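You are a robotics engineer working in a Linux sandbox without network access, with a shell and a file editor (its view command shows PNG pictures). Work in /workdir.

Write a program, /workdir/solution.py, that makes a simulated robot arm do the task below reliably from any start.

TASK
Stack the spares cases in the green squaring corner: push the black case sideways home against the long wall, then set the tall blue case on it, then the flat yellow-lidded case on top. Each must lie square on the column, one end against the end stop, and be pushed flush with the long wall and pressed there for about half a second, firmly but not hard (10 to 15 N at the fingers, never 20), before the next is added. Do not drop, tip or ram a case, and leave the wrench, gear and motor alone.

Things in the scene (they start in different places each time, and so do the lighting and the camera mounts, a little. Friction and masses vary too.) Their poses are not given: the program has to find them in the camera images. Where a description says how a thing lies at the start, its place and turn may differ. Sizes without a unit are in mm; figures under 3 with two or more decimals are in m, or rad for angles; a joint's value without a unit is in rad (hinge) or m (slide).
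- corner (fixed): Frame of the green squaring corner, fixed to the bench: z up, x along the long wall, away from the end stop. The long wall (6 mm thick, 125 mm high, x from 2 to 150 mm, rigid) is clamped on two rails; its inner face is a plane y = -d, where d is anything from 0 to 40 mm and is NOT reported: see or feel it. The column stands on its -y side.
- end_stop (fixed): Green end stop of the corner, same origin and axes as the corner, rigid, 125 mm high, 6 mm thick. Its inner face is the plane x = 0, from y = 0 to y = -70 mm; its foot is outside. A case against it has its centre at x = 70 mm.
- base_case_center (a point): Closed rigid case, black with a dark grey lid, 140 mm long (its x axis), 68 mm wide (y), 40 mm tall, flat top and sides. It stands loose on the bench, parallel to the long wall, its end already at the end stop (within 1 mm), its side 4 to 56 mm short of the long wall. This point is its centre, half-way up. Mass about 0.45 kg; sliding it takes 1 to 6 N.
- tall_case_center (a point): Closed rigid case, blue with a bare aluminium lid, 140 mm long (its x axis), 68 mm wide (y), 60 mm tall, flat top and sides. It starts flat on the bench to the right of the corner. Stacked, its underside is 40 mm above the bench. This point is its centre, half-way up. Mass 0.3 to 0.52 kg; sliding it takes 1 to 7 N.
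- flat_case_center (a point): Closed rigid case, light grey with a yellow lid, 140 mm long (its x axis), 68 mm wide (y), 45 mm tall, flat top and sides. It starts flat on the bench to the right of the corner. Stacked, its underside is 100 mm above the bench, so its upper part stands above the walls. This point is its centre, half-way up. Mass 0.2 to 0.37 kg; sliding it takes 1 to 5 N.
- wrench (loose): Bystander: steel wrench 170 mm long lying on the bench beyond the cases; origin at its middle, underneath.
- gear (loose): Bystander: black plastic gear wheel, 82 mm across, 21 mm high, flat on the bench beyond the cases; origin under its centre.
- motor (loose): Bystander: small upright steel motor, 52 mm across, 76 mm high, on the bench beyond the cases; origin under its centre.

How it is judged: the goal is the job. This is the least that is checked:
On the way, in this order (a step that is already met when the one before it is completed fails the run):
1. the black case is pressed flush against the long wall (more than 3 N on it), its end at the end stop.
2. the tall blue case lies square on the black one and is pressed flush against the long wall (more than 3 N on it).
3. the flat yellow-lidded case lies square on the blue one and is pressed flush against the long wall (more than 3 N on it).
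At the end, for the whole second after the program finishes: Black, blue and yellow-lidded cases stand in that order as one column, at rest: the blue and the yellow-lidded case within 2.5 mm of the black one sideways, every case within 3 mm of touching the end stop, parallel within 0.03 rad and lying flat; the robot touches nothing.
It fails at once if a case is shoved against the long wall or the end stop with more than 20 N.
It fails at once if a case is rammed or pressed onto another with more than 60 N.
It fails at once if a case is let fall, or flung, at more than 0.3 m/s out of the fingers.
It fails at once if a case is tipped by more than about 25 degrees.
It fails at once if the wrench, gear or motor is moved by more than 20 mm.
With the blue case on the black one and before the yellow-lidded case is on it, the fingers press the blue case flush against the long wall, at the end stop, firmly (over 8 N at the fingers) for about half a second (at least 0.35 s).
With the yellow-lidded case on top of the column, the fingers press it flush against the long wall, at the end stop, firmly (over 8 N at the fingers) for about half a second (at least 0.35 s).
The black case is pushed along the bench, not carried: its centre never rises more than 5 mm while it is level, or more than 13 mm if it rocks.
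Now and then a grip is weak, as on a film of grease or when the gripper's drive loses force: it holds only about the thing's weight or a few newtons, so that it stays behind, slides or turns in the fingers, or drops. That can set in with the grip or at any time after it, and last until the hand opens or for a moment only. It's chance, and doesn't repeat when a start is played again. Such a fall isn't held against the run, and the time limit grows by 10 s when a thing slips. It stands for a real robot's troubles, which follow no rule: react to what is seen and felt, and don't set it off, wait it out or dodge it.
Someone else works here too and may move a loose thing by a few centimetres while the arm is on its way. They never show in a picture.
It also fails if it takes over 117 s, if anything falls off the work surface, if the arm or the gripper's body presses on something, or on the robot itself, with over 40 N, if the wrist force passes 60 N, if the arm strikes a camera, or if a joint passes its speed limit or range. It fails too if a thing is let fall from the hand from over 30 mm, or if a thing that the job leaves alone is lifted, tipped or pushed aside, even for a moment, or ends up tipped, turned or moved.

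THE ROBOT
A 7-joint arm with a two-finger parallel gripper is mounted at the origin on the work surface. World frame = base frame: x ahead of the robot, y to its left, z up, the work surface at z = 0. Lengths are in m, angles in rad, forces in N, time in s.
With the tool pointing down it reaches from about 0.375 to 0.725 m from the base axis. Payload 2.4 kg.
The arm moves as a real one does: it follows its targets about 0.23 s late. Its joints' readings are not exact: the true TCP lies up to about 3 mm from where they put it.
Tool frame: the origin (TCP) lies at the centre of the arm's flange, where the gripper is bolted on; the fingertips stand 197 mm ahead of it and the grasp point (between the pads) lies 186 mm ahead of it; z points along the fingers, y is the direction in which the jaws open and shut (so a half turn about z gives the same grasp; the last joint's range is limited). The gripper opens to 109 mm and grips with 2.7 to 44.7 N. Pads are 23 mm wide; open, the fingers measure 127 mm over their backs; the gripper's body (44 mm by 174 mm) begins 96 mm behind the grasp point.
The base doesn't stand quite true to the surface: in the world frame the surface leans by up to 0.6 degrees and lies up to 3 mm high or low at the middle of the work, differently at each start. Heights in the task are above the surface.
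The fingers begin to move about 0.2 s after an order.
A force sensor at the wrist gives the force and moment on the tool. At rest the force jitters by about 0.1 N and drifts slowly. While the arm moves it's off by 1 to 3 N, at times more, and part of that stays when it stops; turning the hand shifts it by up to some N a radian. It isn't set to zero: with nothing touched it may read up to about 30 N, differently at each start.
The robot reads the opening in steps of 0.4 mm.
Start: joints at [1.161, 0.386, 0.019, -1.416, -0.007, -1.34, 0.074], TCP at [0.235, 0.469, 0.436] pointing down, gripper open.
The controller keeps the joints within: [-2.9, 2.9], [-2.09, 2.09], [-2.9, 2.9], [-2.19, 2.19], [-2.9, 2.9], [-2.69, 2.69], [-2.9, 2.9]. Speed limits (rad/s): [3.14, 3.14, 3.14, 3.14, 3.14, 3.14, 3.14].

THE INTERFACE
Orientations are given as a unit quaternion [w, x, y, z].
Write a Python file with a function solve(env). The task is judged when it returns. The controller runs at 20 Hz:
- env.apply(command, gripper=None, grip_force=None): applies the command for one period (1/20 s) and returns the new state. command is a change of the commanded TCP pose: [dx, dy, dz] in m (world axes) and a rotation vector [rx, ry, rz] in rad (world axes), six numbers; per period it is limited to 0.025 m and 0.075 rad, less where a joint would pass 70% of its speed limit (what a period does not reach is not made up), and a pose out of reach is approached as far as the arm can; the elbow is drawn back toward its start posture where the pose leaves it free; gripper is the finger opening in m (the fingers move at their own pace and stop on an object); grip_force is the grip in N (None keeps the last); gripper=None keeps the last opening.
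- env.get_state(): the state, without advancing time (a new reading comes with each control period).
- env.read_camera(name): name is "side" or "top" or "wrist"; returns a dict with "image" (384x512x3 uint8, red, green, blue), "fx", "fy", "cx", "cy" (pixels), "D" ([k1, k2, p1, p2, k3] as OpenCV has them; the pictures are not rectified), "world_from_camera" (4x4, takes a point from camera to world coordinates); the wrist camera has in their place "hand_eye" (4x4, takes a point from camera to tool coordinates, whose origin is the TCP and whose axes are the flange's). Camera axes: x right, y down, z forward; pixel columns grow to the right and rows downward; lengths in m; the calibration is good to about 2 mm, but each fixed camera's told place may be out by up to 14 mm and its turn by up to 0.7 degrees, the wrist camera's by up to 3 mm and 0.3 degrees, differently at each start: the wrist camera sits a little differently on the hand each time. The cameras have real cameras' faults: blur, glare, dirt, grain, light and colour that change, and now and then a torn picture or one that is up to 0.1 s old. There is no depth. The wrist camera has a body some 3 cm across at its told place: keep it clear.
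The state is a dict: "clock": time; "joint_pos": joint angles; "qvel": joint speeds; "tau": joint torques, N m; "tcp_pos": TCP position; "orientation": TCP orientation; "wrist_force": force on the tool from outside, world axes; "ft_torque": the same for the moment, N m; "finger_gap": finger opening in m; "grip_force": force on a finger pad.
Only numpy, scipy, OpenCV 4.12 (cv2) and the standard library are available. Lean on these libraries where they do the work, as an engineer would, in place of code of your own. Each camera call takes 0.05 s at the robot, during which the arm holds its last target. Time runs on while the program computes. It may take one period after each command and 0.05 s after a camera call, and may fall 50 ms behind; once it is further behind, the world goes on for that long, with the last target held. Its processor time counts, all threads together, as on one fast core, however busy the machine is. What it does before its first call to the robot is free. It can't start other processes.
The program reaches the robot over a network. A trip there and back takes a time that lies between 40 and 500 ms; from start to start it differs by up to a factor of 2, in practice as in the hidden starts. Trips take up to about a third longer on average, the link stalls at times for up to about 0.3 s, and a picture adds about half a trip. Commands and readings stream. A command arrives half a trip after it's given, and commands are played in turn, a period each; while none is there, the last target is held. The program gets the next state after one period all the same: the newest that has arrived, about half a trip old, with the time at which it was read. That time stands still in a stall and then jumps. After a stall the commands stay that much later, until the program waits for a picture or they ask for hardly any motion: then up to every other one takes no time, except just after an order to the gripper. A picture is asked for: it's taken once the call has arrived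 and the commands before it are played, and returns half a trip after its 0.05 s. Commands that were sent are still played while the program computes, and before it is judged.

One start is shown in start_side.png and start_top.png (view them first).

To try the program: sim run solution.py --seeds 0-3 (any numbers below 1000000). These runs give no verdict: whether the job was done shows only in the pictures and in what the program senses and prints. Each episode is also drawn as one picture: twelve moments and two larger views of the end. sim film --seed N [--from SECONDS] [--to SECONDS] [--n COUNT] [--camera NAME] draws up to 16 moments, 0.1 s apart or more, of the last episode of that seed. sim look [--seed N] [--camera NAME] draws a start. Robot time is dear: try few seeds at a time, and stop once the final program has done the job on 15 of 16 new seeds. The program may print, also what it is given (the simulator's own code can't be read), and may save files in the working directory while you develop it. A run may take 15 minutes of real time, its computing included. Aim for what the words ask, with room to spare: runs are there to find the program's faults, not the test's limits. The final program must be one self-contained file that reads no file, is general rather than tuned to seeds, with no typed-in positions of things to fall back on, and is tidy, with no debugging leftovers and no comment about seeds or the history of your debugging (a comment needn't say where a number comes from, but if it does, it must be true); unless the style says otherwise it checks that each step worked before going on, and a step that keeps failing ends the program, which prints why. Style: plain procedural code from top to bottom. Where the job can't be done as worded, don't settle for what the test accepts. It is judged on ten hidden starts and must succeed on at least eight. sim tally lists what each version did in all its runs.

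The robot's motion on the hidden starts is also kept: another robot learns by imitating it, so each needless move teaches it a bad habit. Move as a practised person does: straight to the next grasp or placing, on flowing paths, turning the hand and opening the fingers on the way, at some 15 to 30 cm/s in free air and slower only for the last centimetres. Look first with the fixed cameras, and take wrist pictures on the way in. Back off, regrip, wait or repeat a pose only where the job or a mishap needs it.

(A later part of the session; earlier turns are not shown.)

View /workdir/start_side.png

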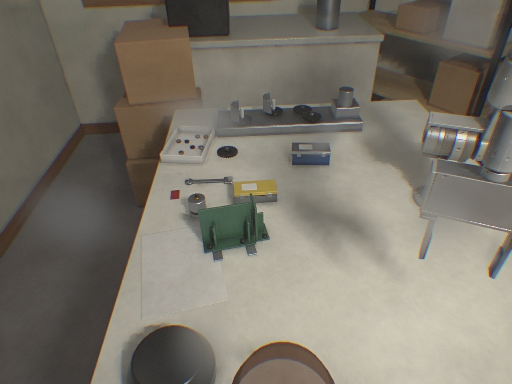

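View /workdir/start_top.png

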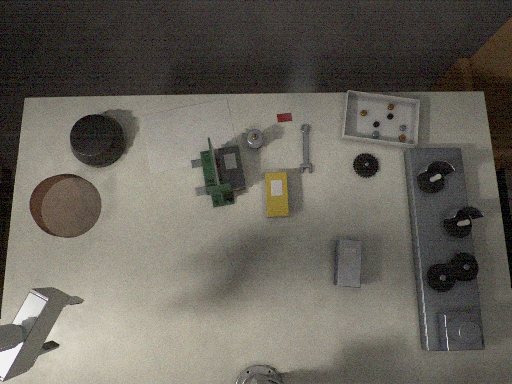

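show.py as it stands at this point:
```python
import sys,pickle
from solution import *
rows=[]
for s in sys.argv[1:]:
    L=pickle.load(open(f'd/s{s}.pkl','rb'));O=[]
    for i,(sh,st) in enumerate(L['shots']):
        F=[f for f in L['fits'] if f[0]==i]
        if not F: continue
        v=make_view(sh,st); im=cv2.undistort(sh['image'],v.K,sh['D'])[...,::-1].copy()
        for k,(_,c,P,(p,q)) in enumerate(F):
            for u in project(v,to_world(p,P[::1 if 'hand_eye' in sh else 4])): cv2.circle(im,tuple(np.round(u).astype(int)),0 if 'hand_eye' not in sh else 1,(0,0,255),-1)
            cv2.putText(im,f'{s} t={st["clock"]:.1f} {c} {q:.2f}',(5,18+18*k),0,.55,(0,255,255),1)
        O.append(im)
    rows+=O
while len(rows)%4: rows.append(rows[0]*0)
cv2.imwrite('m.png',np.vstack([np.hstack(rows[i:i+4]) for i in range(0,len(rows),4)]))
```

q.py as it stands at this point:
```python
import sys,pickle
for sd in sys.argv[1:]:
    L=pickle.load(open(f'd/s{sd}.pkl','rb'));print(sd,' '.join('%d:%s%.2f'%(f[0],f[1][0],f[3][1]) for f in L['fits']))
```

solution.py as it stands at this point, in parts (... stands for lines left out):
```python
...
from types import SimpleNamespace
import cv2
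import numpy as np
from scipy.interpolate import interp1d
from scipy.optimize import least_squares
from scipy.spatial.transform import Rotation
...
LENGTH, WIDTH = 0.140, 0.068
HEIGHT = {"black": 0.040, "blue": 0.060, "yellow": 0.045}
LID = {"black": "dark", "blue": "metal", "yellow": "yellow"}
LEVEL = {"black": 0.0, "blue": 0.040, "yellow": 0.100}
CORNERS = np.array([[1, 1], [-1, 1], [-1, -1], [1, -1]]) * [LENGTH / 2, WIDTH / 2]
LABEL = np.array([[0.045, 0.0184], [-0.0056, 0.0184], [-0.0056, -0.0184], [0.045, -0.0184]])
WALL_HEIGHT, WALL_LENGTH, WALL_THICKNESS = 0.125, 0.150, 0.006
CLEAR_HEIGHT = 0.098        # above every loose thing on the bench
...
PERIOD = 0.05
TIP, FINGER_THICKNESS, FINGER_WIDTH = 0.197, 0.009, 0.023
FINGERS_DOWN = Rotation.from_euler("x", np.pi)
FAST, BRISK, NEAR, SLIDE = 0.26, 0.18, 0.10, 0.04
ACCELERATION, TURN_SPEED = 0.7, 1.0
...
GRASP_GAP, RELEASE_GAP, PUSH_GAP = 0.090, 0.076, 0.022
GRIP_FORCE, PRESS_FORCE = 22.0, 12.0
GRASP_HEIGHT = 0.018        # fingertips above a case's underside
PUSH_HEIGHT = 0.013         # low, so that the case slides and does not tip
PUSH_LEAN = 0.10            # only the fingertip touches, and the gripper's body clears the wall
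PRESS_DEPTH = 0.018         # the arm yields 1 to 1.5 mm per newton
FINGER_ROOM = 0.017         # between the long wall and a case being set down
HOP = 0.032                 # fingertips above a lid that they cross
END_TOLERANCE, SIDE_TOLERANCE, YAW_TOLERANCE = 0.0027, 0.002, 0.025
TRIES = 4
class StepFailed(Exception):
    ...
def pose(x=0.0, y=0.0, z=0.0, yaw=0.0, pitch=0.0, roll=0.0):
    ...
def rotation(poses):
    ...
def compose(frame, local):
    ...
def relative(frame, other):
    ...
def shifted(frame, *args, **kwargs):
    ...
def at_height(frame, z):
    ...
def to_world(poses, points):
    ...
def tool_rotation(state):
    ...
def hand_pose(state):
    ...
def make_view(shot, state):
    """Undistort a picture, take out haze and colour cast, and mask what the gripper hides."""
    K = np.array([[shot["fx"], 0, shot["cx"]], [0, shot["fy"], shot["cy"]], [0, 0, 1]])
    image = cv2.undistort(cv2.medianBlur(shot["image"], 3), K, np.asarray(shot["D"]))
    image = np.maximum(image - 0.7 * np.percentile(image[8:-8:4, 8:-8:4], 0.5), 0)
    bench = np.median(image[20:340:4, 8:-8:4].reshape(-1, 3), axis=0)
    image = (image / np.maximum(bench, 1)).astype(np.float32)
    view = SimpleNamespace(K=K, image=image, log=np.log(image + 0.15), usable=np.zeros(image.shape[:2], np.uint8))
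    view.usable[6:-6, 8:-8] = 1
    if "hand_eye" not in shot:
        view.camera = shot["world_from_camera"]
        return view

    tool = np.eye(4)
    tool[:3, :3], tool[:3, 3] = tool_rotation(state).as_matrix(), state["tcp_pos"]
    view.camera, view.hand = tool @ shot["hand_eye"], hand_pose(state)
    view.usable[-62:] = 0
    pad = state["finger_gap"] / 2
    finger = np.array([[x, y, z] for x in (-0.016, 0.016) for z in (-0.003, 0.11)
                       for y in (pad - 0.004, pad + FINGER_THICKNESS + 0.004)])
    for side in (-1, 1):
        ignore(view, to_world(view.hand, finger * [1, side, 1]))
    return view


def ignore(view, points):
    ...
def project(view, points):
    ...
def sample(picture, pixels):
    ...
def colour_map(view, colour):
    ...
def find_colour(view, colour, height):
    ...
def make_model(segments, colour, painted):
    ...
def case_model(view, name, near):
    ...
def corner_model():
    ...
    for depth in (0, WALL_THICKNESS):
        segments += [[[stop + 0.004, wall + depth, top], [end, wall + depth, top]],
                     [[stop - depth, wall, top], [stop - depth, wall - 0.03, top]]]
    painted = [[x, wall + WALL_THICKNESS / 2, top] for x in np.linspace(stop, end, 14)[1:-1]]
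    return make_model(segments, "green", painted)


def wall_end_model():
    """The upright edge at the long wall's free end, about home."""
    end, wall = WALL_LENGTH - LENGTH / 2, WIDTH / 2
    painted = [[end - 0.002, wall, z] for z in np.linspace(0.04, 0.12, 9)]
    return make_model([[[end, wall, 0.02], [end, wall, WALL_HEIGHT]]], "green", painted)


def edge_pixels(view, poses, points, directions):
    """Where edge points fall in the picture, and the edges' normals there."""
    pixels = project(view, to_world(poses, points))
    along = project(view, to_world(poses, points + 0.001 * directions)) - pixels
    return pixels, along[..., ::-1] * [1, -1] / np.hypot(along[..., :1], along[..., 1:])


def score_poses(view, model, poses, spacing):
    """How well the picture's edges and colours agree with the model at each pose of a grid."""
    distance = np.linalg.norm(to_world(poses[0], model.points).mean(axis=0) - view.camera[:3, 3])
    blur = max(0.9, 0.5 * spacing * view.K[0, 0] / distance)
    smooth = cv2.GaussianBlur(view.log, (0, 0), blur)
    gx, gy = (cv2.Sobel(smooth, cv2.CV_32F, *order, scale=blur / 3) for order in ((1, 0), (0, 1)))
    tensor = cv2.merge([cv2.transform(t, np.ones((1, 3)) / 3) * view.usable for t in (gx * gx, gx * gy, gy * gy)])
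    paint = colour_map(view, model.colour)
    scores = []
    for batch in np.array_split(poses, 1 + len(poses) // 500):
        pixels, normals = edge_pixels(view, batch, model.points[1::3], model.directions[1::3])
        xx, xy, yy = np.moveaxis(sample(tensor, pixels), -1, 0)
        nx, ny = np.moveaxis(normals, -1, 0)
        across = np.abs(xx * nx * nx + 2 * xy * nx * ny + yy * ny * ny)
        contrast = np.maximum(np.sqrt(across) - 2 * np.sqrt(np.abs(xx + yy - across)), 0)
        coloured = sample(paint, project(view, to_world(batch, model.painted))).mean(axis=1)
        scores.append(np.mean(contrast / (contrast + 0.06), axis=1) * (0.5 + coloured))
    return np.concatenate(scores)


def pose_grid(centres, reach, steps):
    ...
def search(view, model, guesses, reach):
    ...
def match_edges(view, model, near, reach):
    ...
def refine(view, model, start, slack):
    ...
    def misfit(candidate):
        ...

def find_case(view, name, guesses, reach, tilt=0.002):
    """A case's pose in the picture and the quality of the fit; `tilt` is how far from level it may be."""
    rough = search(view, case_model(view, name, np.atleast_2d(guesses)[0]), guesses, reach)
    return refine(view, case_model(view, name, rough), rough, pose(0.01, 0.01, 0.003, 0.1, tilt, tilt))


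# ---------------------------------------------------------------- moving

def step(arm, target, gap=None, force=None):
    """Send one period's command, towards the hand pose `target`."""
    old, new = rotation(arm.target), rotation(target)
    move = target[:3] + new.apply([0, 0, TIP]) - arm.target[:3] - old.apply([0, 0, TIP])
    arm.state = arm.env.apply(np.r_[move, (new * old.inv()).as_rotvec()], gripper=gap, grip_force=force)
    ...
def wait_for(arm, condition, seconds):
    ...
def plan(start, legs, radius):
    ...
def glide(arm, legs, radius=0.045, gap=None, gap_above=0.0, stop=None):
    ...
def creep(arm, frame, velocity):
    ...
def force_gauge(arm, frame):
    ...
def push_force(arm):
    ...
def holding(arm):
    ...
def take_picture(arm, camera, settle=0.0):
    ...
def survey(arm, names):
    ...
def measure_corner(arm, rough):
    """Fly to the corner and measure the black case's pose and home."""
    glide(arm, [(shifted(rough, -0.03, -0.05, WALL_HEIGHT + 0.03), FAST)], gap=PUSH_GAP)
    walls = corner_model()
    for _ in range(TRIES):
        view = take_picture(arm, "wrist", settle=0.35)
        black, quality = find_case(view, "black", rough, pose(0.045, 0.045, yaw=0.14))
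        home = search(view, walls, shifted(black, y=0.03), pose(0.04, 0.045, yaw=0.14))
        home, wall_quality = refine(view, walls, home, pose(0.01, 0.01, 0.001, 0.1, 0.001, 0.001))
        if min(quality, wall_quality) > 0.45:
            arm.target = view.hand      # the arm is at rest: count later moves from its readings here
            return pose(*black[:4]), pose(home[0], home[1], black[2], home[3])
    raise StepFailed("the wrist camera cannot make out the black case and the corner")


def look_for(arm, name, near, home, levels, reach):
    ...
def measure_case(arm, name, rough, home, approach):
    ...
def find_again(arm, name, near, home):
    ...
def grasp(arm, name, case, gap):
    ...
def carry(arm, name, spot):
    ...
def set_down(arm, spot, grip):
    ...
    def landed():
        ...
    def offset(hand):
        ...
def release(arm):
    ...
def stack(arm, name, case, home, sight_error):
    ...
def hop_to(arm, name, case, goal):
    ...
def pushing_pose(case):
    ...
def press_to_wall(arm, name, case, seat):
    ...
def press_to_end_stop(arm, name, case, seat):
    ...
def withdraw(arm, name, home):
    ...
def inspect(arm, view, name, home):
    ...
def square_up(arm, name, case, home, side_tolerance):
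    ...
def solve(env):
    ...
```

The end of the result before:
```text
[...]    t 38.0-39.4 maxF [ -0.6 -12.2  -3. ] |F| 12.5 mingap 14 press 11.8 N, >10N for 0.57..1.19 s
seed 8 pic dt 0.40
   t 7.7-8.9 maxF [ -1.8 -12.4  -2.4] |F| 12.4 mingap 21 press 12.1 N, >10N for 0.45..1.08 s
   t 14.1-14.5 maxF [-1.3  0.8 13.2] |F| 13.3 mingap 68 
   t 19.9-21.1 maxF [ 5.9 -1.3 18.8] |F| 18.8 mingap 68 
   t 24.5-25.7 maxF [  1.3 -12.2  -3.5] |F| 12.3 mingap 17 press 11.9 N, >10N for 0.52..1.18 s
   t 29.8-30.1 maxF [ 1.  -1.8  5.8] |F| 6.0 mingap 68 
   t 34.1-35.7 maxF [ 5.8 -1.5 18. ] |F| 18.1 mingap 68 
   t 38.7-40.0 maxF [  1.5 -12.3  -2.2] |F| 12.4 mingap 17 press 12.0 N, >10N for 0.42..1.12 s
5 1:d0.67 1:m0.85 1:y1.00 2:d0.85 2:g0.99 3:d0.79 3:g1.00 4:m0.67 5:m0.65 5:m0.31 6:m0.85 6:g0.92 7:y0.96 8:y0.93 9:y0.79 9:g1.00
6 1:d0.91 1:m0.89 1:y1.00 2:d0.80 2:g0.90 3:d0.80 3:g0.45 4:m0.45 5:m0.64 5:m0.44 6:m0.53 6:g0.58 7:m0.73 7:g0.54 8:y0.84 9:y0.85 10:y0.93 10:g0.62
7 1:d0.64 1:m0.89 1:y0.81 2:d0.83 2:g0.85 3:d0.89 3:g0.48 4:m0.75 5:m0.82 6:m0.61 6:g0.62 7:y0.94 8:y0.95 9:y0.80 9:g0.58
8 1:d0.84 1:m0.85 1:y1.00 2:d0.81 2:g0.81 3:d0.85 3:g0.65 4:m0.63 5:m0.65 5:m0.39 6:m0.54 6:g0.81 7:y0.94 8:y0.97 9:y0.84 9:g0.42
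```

```bash
cd /workdir; python3 show.py 6 8
```

View /workdir/m.png

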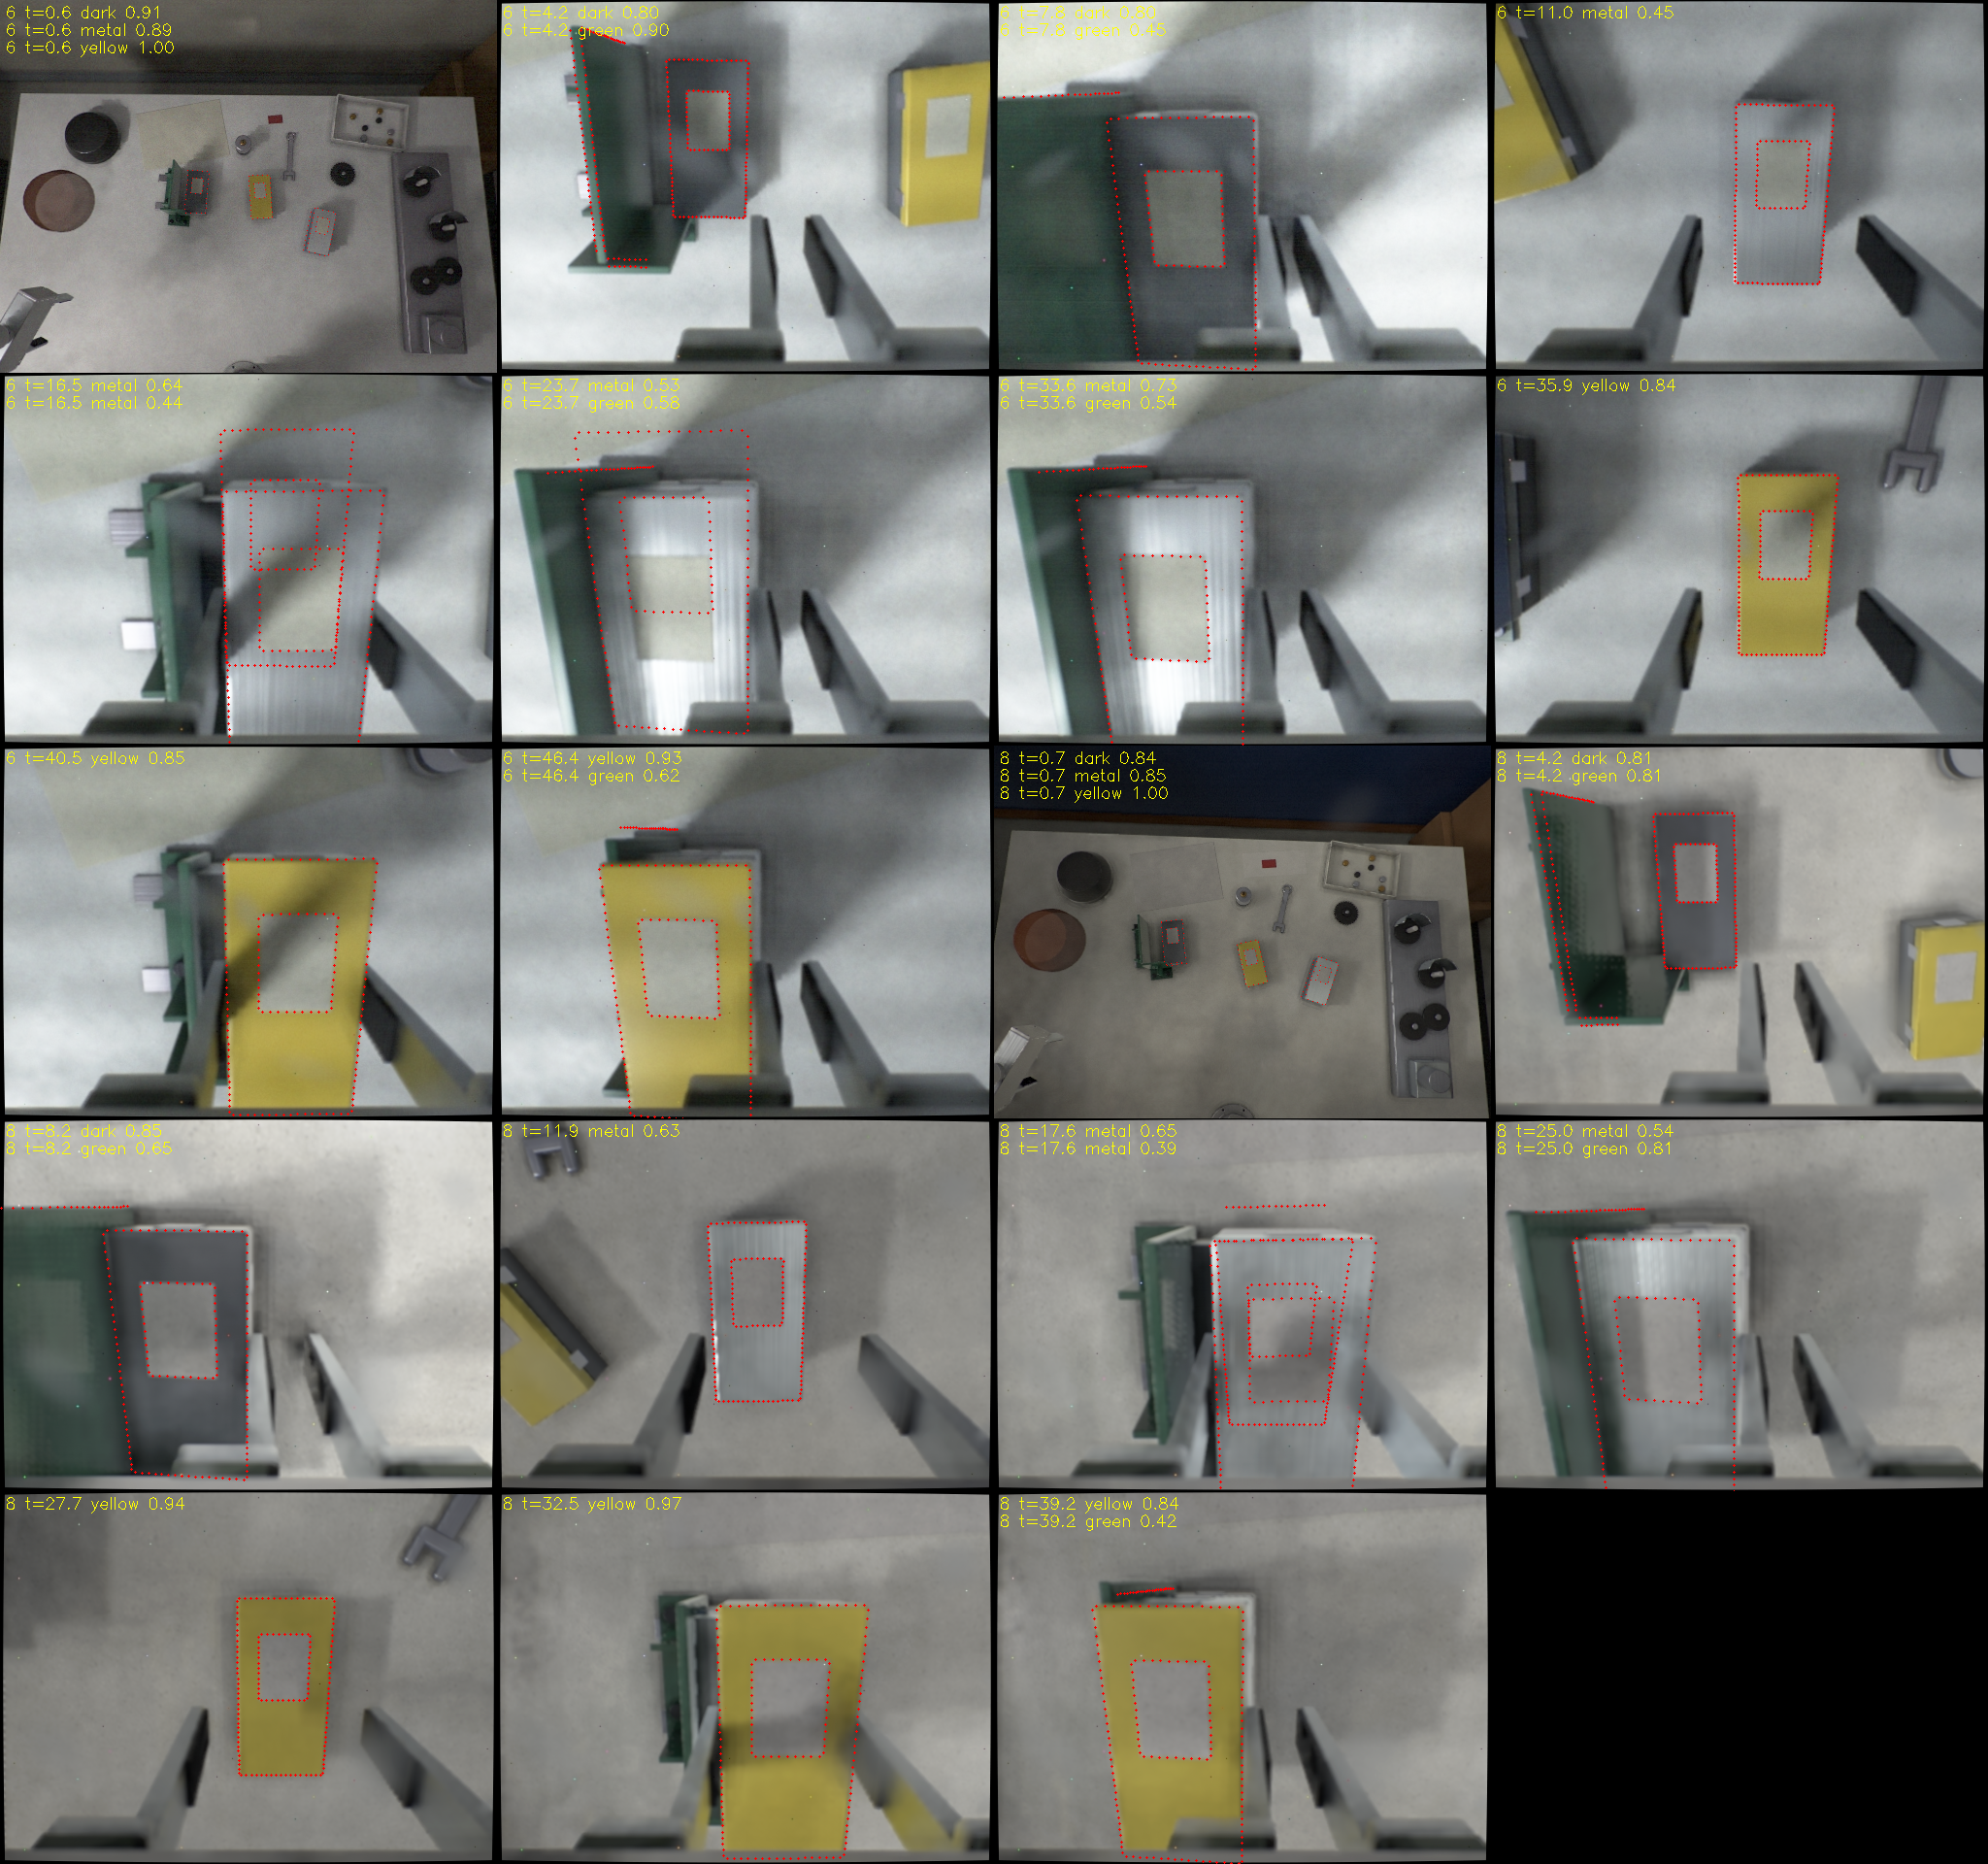

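```bash
cd /workdir; cat > ed.py <<'E'
s=open('solution.py').read()
def rep(a,b):
    global s
    assert s.count(a)==1,a
    s=s.replace(a,b)
def between(a,b,new):
    global s
    i=s.index(a);j=s.index(b,i) if b else len(s)
    s=s[:i]+new+s[j:]
def save(): open('solution.py','w').write(s)
E
python3 - <<'E'
from ed import *
between("def wall_end_model","def edge_pixels","")
between("def score_poses","# ---------------------------------------------------------------- moving",'''def both_ways(values, directions, weights=None):
    """An average that is high only if the lengthways and the crossways edges both score high."""
    lengthways = np.abs(directions[:, 0]) > 0.5
    weights = np.ones(len(directions)) if weights is None else weights
    means = [values @ (weights * group) / max(weights @ group, 0.4 * group.sum()) for group in (lengthways, ~lengthways)]
    return np.sqrt(means[0] * means[1])


def score_poses(view, model, poses, spacing):
    """How well the picture's edges and colours agree with the model at each pose of a grid."""
    distance = np.linalg.norm(to_world(poses.mean(axis=0), model.points).mean(axis=0) - view.camera[:3, 3])
    blur = max(0.9, 0.5 * spacing * view.K[0, 0] / distance)
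    smooth = cv2.GaussianBlur(view.log, (0, 0), blur)
    gx, gy = (cv2.Sobel(smooth, cv2.CV_32F, *order, scale=blur / 3) for order in ((1, 0), (0, 1)))
    tensor = cv2.merge([cv2.transform(t, np.ones((1, 3)) / 3) * view.usable for t in (gx * gx, gx * gy, gy * gy)])
    paint = colour_map(view, model.colour)
    points, directions = model.points[1::3], model.directions[1::3]
    scores = []
    for batch in np.array_split(poses, 1 + len(poses) // 500):
        pixels, normals = edge_pixels(view, batch, points, directions)
        xx, xy, yy = np.moveaxis(sample(tensor, pixels), -1, 0)
        nx, ny = np.moveaxis(normals, -1, 0)
        across = np.abs(xx * nx * nx + 2 * xy * nx * ny + yy * ny * ny)
        contrast = np.maximum(np.sqrt(across) - 2 * np.sqrt(np.abs(xx + yy - across)), 0)
        coloured = sample(paint, project(view, to_world(batch, model.painted))).mean(axis=1)
        scores.append(both_ways(contrast / (contrast + 0.06), directions) * (0.5 + coloured))
    return np.concatenate(scores)


def pose_grid(reach, steps):
    axes = [step * np.arange(-round(span / step), round(span / step) + 1) for span, step in zip(reach, steps)]
    return np.stack(np.meshgrid(*axes), axis=-1).reshape(-1, 6)


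def search(view, model, guess, reach):
    """The likeliest poses within `reach` of the guess: the peaks of a coarse grid, sharpened on a fine one."""
    steps = pose(0.005, 0.005, 0.008, 0.07, 0.12, 0.12)
    poses = guess + pose_grid(reach, steps)
    poses = poses[np.argsort(-score_poses(view, model, poses, 0.005))]
    peaks = []
    while len(poses) and len(peaks) < 5:
        peaks.append(poses[0])
        poses = poses[np.abs((poses - poses[0]) / steps).max(axis=1) > 1.5]
    poses = np.array(peaks)[:, None] + pose_grid(0.6 * steps * (reach > 0), 0.3 * steps)
    scores = score_poses(view, model, poses.reshape(-1, 6), 0.0015).reshape(len(peaks), -1)
    return [near[row.argmax()] for near, row in zip(poses, scores) if row.max() >= 0.8 * scores.max()]


def match_edges(view, model, near, reach):
    """For each edge point of the model, the strongest edge within `reach` pixels across it."""
    pixels, normals = edge_pixels(view, near, model.points, model.directions)
    offsets = np.arange(-reach - 1, reach + 1.01, 0.25)
    lines = pixels[:, None] + offsets[:, None] * normals[:, None]
    tangents = normals[:, None, ::-1] * [1, -1]
    profiles = np.mean([sample(view.smooth, lines + k * tangents) for k in range(-4, 5, 2)], axis=0)
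    contrast = np.linalg.norm(profiles[:, 8:] - profiles[:, :-8], axis=-1)
    peak = np.argmax(contrast, axis=1)
    visible = sample(view.usable, lines).all(axis=1)
    found = visible & (contrast.max(axis=1) > 0.012) & (peak > 0) & (peak < contrast.shape[1] - 1)
    return pixels + offsets[4 + peak, None] * normals, normals, found, visible


def refine(view, model, start, slack):
    """Fit the model to a fraction of a pixel. Returns the pose and the share of edge points that agree."""
    def errors(candidate):
        return found * np.sum((project(view, to_world(candidate, model.points)) - targets) * normals, axis=1)

    def misfit(candidate):
        error = errors(candidate)
        return np.r_[error / (1 + error ** 2) ** 0.35, (candidate - start) / slack]     # outliers count less

    fitted = start
    for reach in (4, 2.5, 2):
        targets, normals, found, visible = match_edges(view, model, fitted, reach)
        fitted = least_squares(misfit, fitted, x_scale=slack, max_nfev=5).x
    return fitted, both_ways(found & (np.abs(errors(fitted)) < 1), model.directions, 1.0 * visible)


def best_fit(fits):
    return max(fits, key=lambda fit: fit[1])


def find_case(view, name, guess, reach, tilt=0.002):
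    """A case's pose in the picture and the quality of the fit; `tilt` is how far it may lean unexpectedly."""
    slack = pose(0.01, 0.01, 0.003, 0.1, tilt, tilt)
    return best_fit(refine(view, case_model(view, name, rough), rough, slack)
                    for rough in search(view, case_model(view, name, guess), guess, reach))


def find_home(view, black):
    """Home, from the walls beside the black case, and the quality of the fit."""
    walls = corner_model()
    return best_fit(refine(view, walls, rough, pose(0.01, 0.01, 0.001, 0.1, 0.001, 0.001))
                    for rough in search(view, walls, shifted(black, y=0.03), pose(0.04, 0.045, yaw=0.14)))


''')
rep('''    view = SimpleNamespace(K=K, image=image, log=np.log(image + 0.15), usable=np.zeros(image.shape[:2], np.uint8))
''','''    view = SimpleNamespace(K=K, smooth=cv2.GaussianBlur(image, (0, 0), 0.8), log=np.log(image + 0.15),
                           usable=np.zeros(image.shape[:2], np.uint8))
''')
rep("    walls = corner_model()\n    for _","    for _")
between("        home = search(view, walls","        if min(quality","        home, wall_quality = find_home(view, black)\n")
save()
E
cat > off.py <<'E'
import sys,pickle,time
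from solution import *
np.set_printoptions(precision=1,suppress=True,linewidth=200)
N={'dark':'black','metal':'blue'};O=[];rng=np.random.default_rng(0)
for sd in sys.argv[1:]:
    L=pickle.load(open(f'd/s{sd}.pkl','rb'));print('seed',sd);done=set()
    for i,c,P,(p,q) in L['fits']:
        if c=='green' or (i,c) in done: continue
        done.add((i,c));n=N.get(c,c);sh,st=L['shots'][i];v=make_view(sh,st);t=time.process_time();x=''
        if i<2: k='top';r,Q=find_case(v,n,pose(*(p[:2]+rng.uniform(-.02,.02,2))),pose(.05,.05,yaw=.5))
        elif i==2:
            k='corner';r,Q=find_case(v,n,at_height(p,0)+pose(*rng.uniform(-.02,.02,2)),pose(.045,.045,yaw=.14));H,wq=find_home(v,r);x=(relative(r,H)[:4]*1e3,round(wq,2))
            im=cv2.resize(cv2.undistort(sh['image'],v.K,sh['D'])[:330,:200,::-1],None,fx=2,fy=2,interpolation=cv2.INTER_CUBIC)
            for u in project(v,to_world(H,corner_model().points[::2])): cv2.circle(im,tuple(np.round(u*2+.5).astype(int)),1,(0,0,255),-1)
            O.append(im);H=pose(*H[:2],r[2],H[3])
        elif st['finger_gap']<.03:
            k='press';r,Q=find_case(v,n,shifted(H,.015,0,LEVEL[n]),pose(.025,.005));t=time.process_time()-t;x=(relative(H,r)[:4]*1e3,'false',round(find_case(v,n,shifted(H,.02,0,LEVEL[n]),pose(.005,.005))[1],2));t=time.process_time()-t
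        elif st['finger_gap']<.07: k='held';r,Q=find_case(v,n,shifted(v.hand,z=-GRASP_HEIGHT),pose(.01,.005,.008));x=relative(r,v.hand)[:4]*1e3
        else:
            k='hover';r,Q=find_case(v,n,at_height(p,0)+pose(*rng.uniform(-.04,.04,2),0,rng.uniform(-.1,.1)),pose(.06,.06,yaw=.28));t=time.process_time()-t
            x=('false',[round(find_case(v,n,shifted(at_height(p,0),*d),pose(.05,.05,yaw=.28))[1],2) for d in((0,.07),(.07,0))]);t=time.process_time()-t
        print('  ',k,n,'q %.2f'%Q,'moved %.1f'%(np.linalg.norm((r-p)[:2])*1e3),'%dms'%((time.process_time()-t)*1e3),str(x).replace('np.float64','').replace('array',''))
while len(O)%4:O.append(O[0]*0)
cv2.imwrite('m.png',np.vstack([np.hstack(O[i:i+4]) for i in range(0,len(O),4)]))
E
OMP_NUM_THREADS=1 python3 off.py 1 2 3 5 6 7 8
```

View /workdir/m.png

```text
seed 1
   top black q 0.88 moved 0.1 247ms 
   top blue q 0.86 moved 0.1 232ms 
   top yellow q 0.99 moved 0.1 282ms 
   corner black q 0.79 moved 0.1 221ms (([-0.6, 25.2,  0.6, -0.2]), (0.84))
   press black q 0.76 moved 0.1 60ms (([-1.8, -0.2,  0. ,  0.9]), 'false', (0.53))
   hover blue q 0.79 moved 0.2 171ms ('false', [(0.59), (0.42)])
   held blue q 0.87 moved 0.0 97ms [ 0.2 -2.1 13.9 -2.1]
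   press blue q 0.70 moved 0.1 51ms (([-0.6, -0.1, 40.8,  1.4]), 'false', (0.53))
   hover yellow q 0.96 moved 0.0 212ms ('false', [(0.56), (0.53)])
   held yellow q 0.89 moved 0.0 69ms [ 0.3 -2.4 15.8  0.6]
   press yellow q 0.86 moved 0.1 57ms (([  0.5,  -1.3, 103. ,   2.4]), 'false', (0.36))
seed 2
   top black q 0.66 moved 2.9 273ms 
   top blue q 0.91 moved 0.1 249ms 
   top yellow q 1.00 moved 0.0 277ms 
   corner black q 0.85 moved 0.1 212ms (([-0.7, 38. ,  0.2, -0.6]), (0.82))
   press black q 0.86 moved 0.1 60ms (([ 1. , -0.1, -0.6, -2.7]), 'false', (0.68))
   hover blue q 0.62 moved 1.5 203ms ('false', [(0.53), (0.4)])
   held blue q 0.80 moved 0.1 93ms [ 0.4  0.1 17.6  0.7]
   press blue q 0.73 moved 0.1 115ms (([-0.4, -0. , 38.6, -3.4]), 'false', (0.52))
   hover yellow q 0.92 moved 0.1 181ms ('false', [(0.52), (0.48)])
   held yellow q 0.96 moved 0.0 86ms [ 0.1  0.  15.1 -2.5]
   press yellow q 0.89 moved 0.0 57ms (([  1.6,  -1.2, 100.9,  -3.8]), 'false', (0.48))
seed 3
   top black q 0.86 moved 0.1 303ms 
   top blue q 0.93 moved 0.1 245ms 
   top yellow q 0.80 moved 0.4 275ms 
   corner black q 0.88 moved 0.0 213ms (([-1.2, 21.4,  1.7, -1.4]), (0.76))
   press black q 0.82 moved 0.0 58ms (([-0.2, -0.1,  2.1, -5.9]), 'false', (0.47))
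   hover blue q 0.88 moved 0.0 175ms ('false', [(0.53), (0.49)])
   held blue q 0.72 moved 0.0 69ms [ -1.2   0.2  14.1 -11.9]
   press blue q 0.53 moved 13.4 162ms (([11.4,  0.2, 41.4, -1.8]), 'false', (0.45))
   hover yellow q 0.94 moved 0.0 214ms ('false', [(0.51), (0.47)])
   held yellow q 0.99 moved 0.0 74ms [ 0.1 -0.4 14.  -3.1]
   press yellow q 0.85 moved 0.1 79ms (([ -1.2,  -0.7, 102.9,  -0.5]), 'false', (0.39))
seed 5
   top black q 0.76 moved 2.0 294ms 
   top blue q 0.85 moved 0.0 274ms 
   top yellow q 1.00 moved 0.0 224ms 
   corner black q 0.87 moved 0.0 253ms (([-1.1, 45.7,  2.7,  6.6]), (0.86))
   press black q 0.78 moved 0.2 65ms (([ 0.2, -0.3,  4.3, -3.7]), 'false', (0.43))
   hover blue q 0.70 moved 0.0 180ms ('false', [(0.53), (0.49)])
   held blue q 0.71 moved 0.2 77ms [  1.5   1.1  17.8 -12.9]
   press blue q 0.87 moved 0.0 80ms (([ 0.2, -1.1, 44.1,  4.4]), 'false', (0.52))
   hover yellow q 0.97 moved 0.0 191ms ('false', [(0.57), (0.46)])
   held yellow q 0.97 moved 0.1 90ms [-0.1  0.4 16.6 -3.7]
   press yellow q 0.80 moved 0.1 62ms (([  1.3,  -1.5, 104.9,   1.2]), 'false', (0.46))
seed 6
   top black q 0.93 moved 0.2 232ms 
   top blue q 0.82 moved 0.1 257ms 
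   top yellow q 1.00 moved 0.1 283ms 
   corner black q 0.77 moved 0.0 202ms (([-0.8, 27.9,  3.3, -1. ]), (0.92))
   press black q 0.81 moved 0.0 61ms (([ 0. , -0.3,  3.7, 12.6]), 'false', (0.54))
   hover blue q 0.50 moved 0.7 185ms ('false', [(0.45), (0.42)])
   held blue q 0.64 moved 0.0 95ms [ 0.3  0.6 22.5 -7.3]
   press blue q 0.70 moved 24.8 71ms (([-0.9,  1. , 41.7,  0.8]), 'false', (0.63))
   press blue q 0.66 moved 0.0 60ms (([-0.8,  0.4, 41.8, -0.4]), 'false', (0.5))
   hover yellow q 0.86 moved 0.2 208ms ('false', [(0.5), (0.46)])
   held yellow q 0.85 moved 0.1 76ms [-1.1  0.5 15.9 -3.7]
   press yellow q 0.90 moved 0.0 65ms (([ -0. ,   0.1, 103.7,   4.1]), 'false', (0.56))
seed 7
   top black q 0.76 moved 0.9 278ms 
   top blue q 0.91 moved 0.0 252ms 
   top yellow q 0.82 moved 0.1 296ms 
   corner black q 0.82 moved 0.1 210ms (([-1.2, 20.2,  0.8, -2.7]), (0.87))
   press black q 0.75 moved 0.0 60ms (([-0.7,  1.2,  1.2,  2.5]), 'false', (0.47))
   hover blue q 0.70 moved 0.3 198ms ('false', [(0.51), (0.43)])
   held blue q 0.61 moved 2.4 109ms [  0.5  -0.6  24.2 -12.7]
   press blue q 0.53 moved 25.2 105ms (([23.1,  2. , 38.3,  7. ]), 'false', (0.54))
   hover yellow q 0.92 moved 0.0 178ms ('false', [(0.56), (0.49)])
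   held yellow q 0.92 moved 0.0 65ms [ -1.1  -1.2  16.8 -10.8]
   press yellow q 0.81 moved 0.1 60ms (([  0.6,   0.3, 103.1,   1.2]), 'false', (0.47))
seed 8
   top black q 0.83 moved 0.1 328ms 
   top blue q 0.88 moved 0.1 272ms 
   top yellow q 1.00 moved 0.1 207ms 
   corner black q 0.74 moved 0.0 220ms (([-1.4, 44.3, -1.2, -2.8]), (0.83))
   press black q 0.77 moved 0.0 66ms (([-0.2,  5.3, -0.4, -5.3]), 'false', (0.5))
   hover blue q 0.66 moved 0.1 190ms ('false', [(0.57), (0.41)])
   held blue q 0.65 moved 0.0 100ms [  1.3  -0.9  19.6 -18.7]
   press blue q 0.54 moved 0.1 66ms (([ -0.7,   7.6,  38.6, -14.5]), 'false', (0.35))
   hover yellow q 0.93 moved 0.0 189ms ('false', [(0.66), (0.48)])
   held yellow q 0.99 moved 0.0 103ms [-0.6 -1.5 17.7 -4.6]
   press yellow q 0.85 moved 0.0 64ms (([  0.6,   6.1, 101.3,  -7.2]), 'false', (0.49))
```

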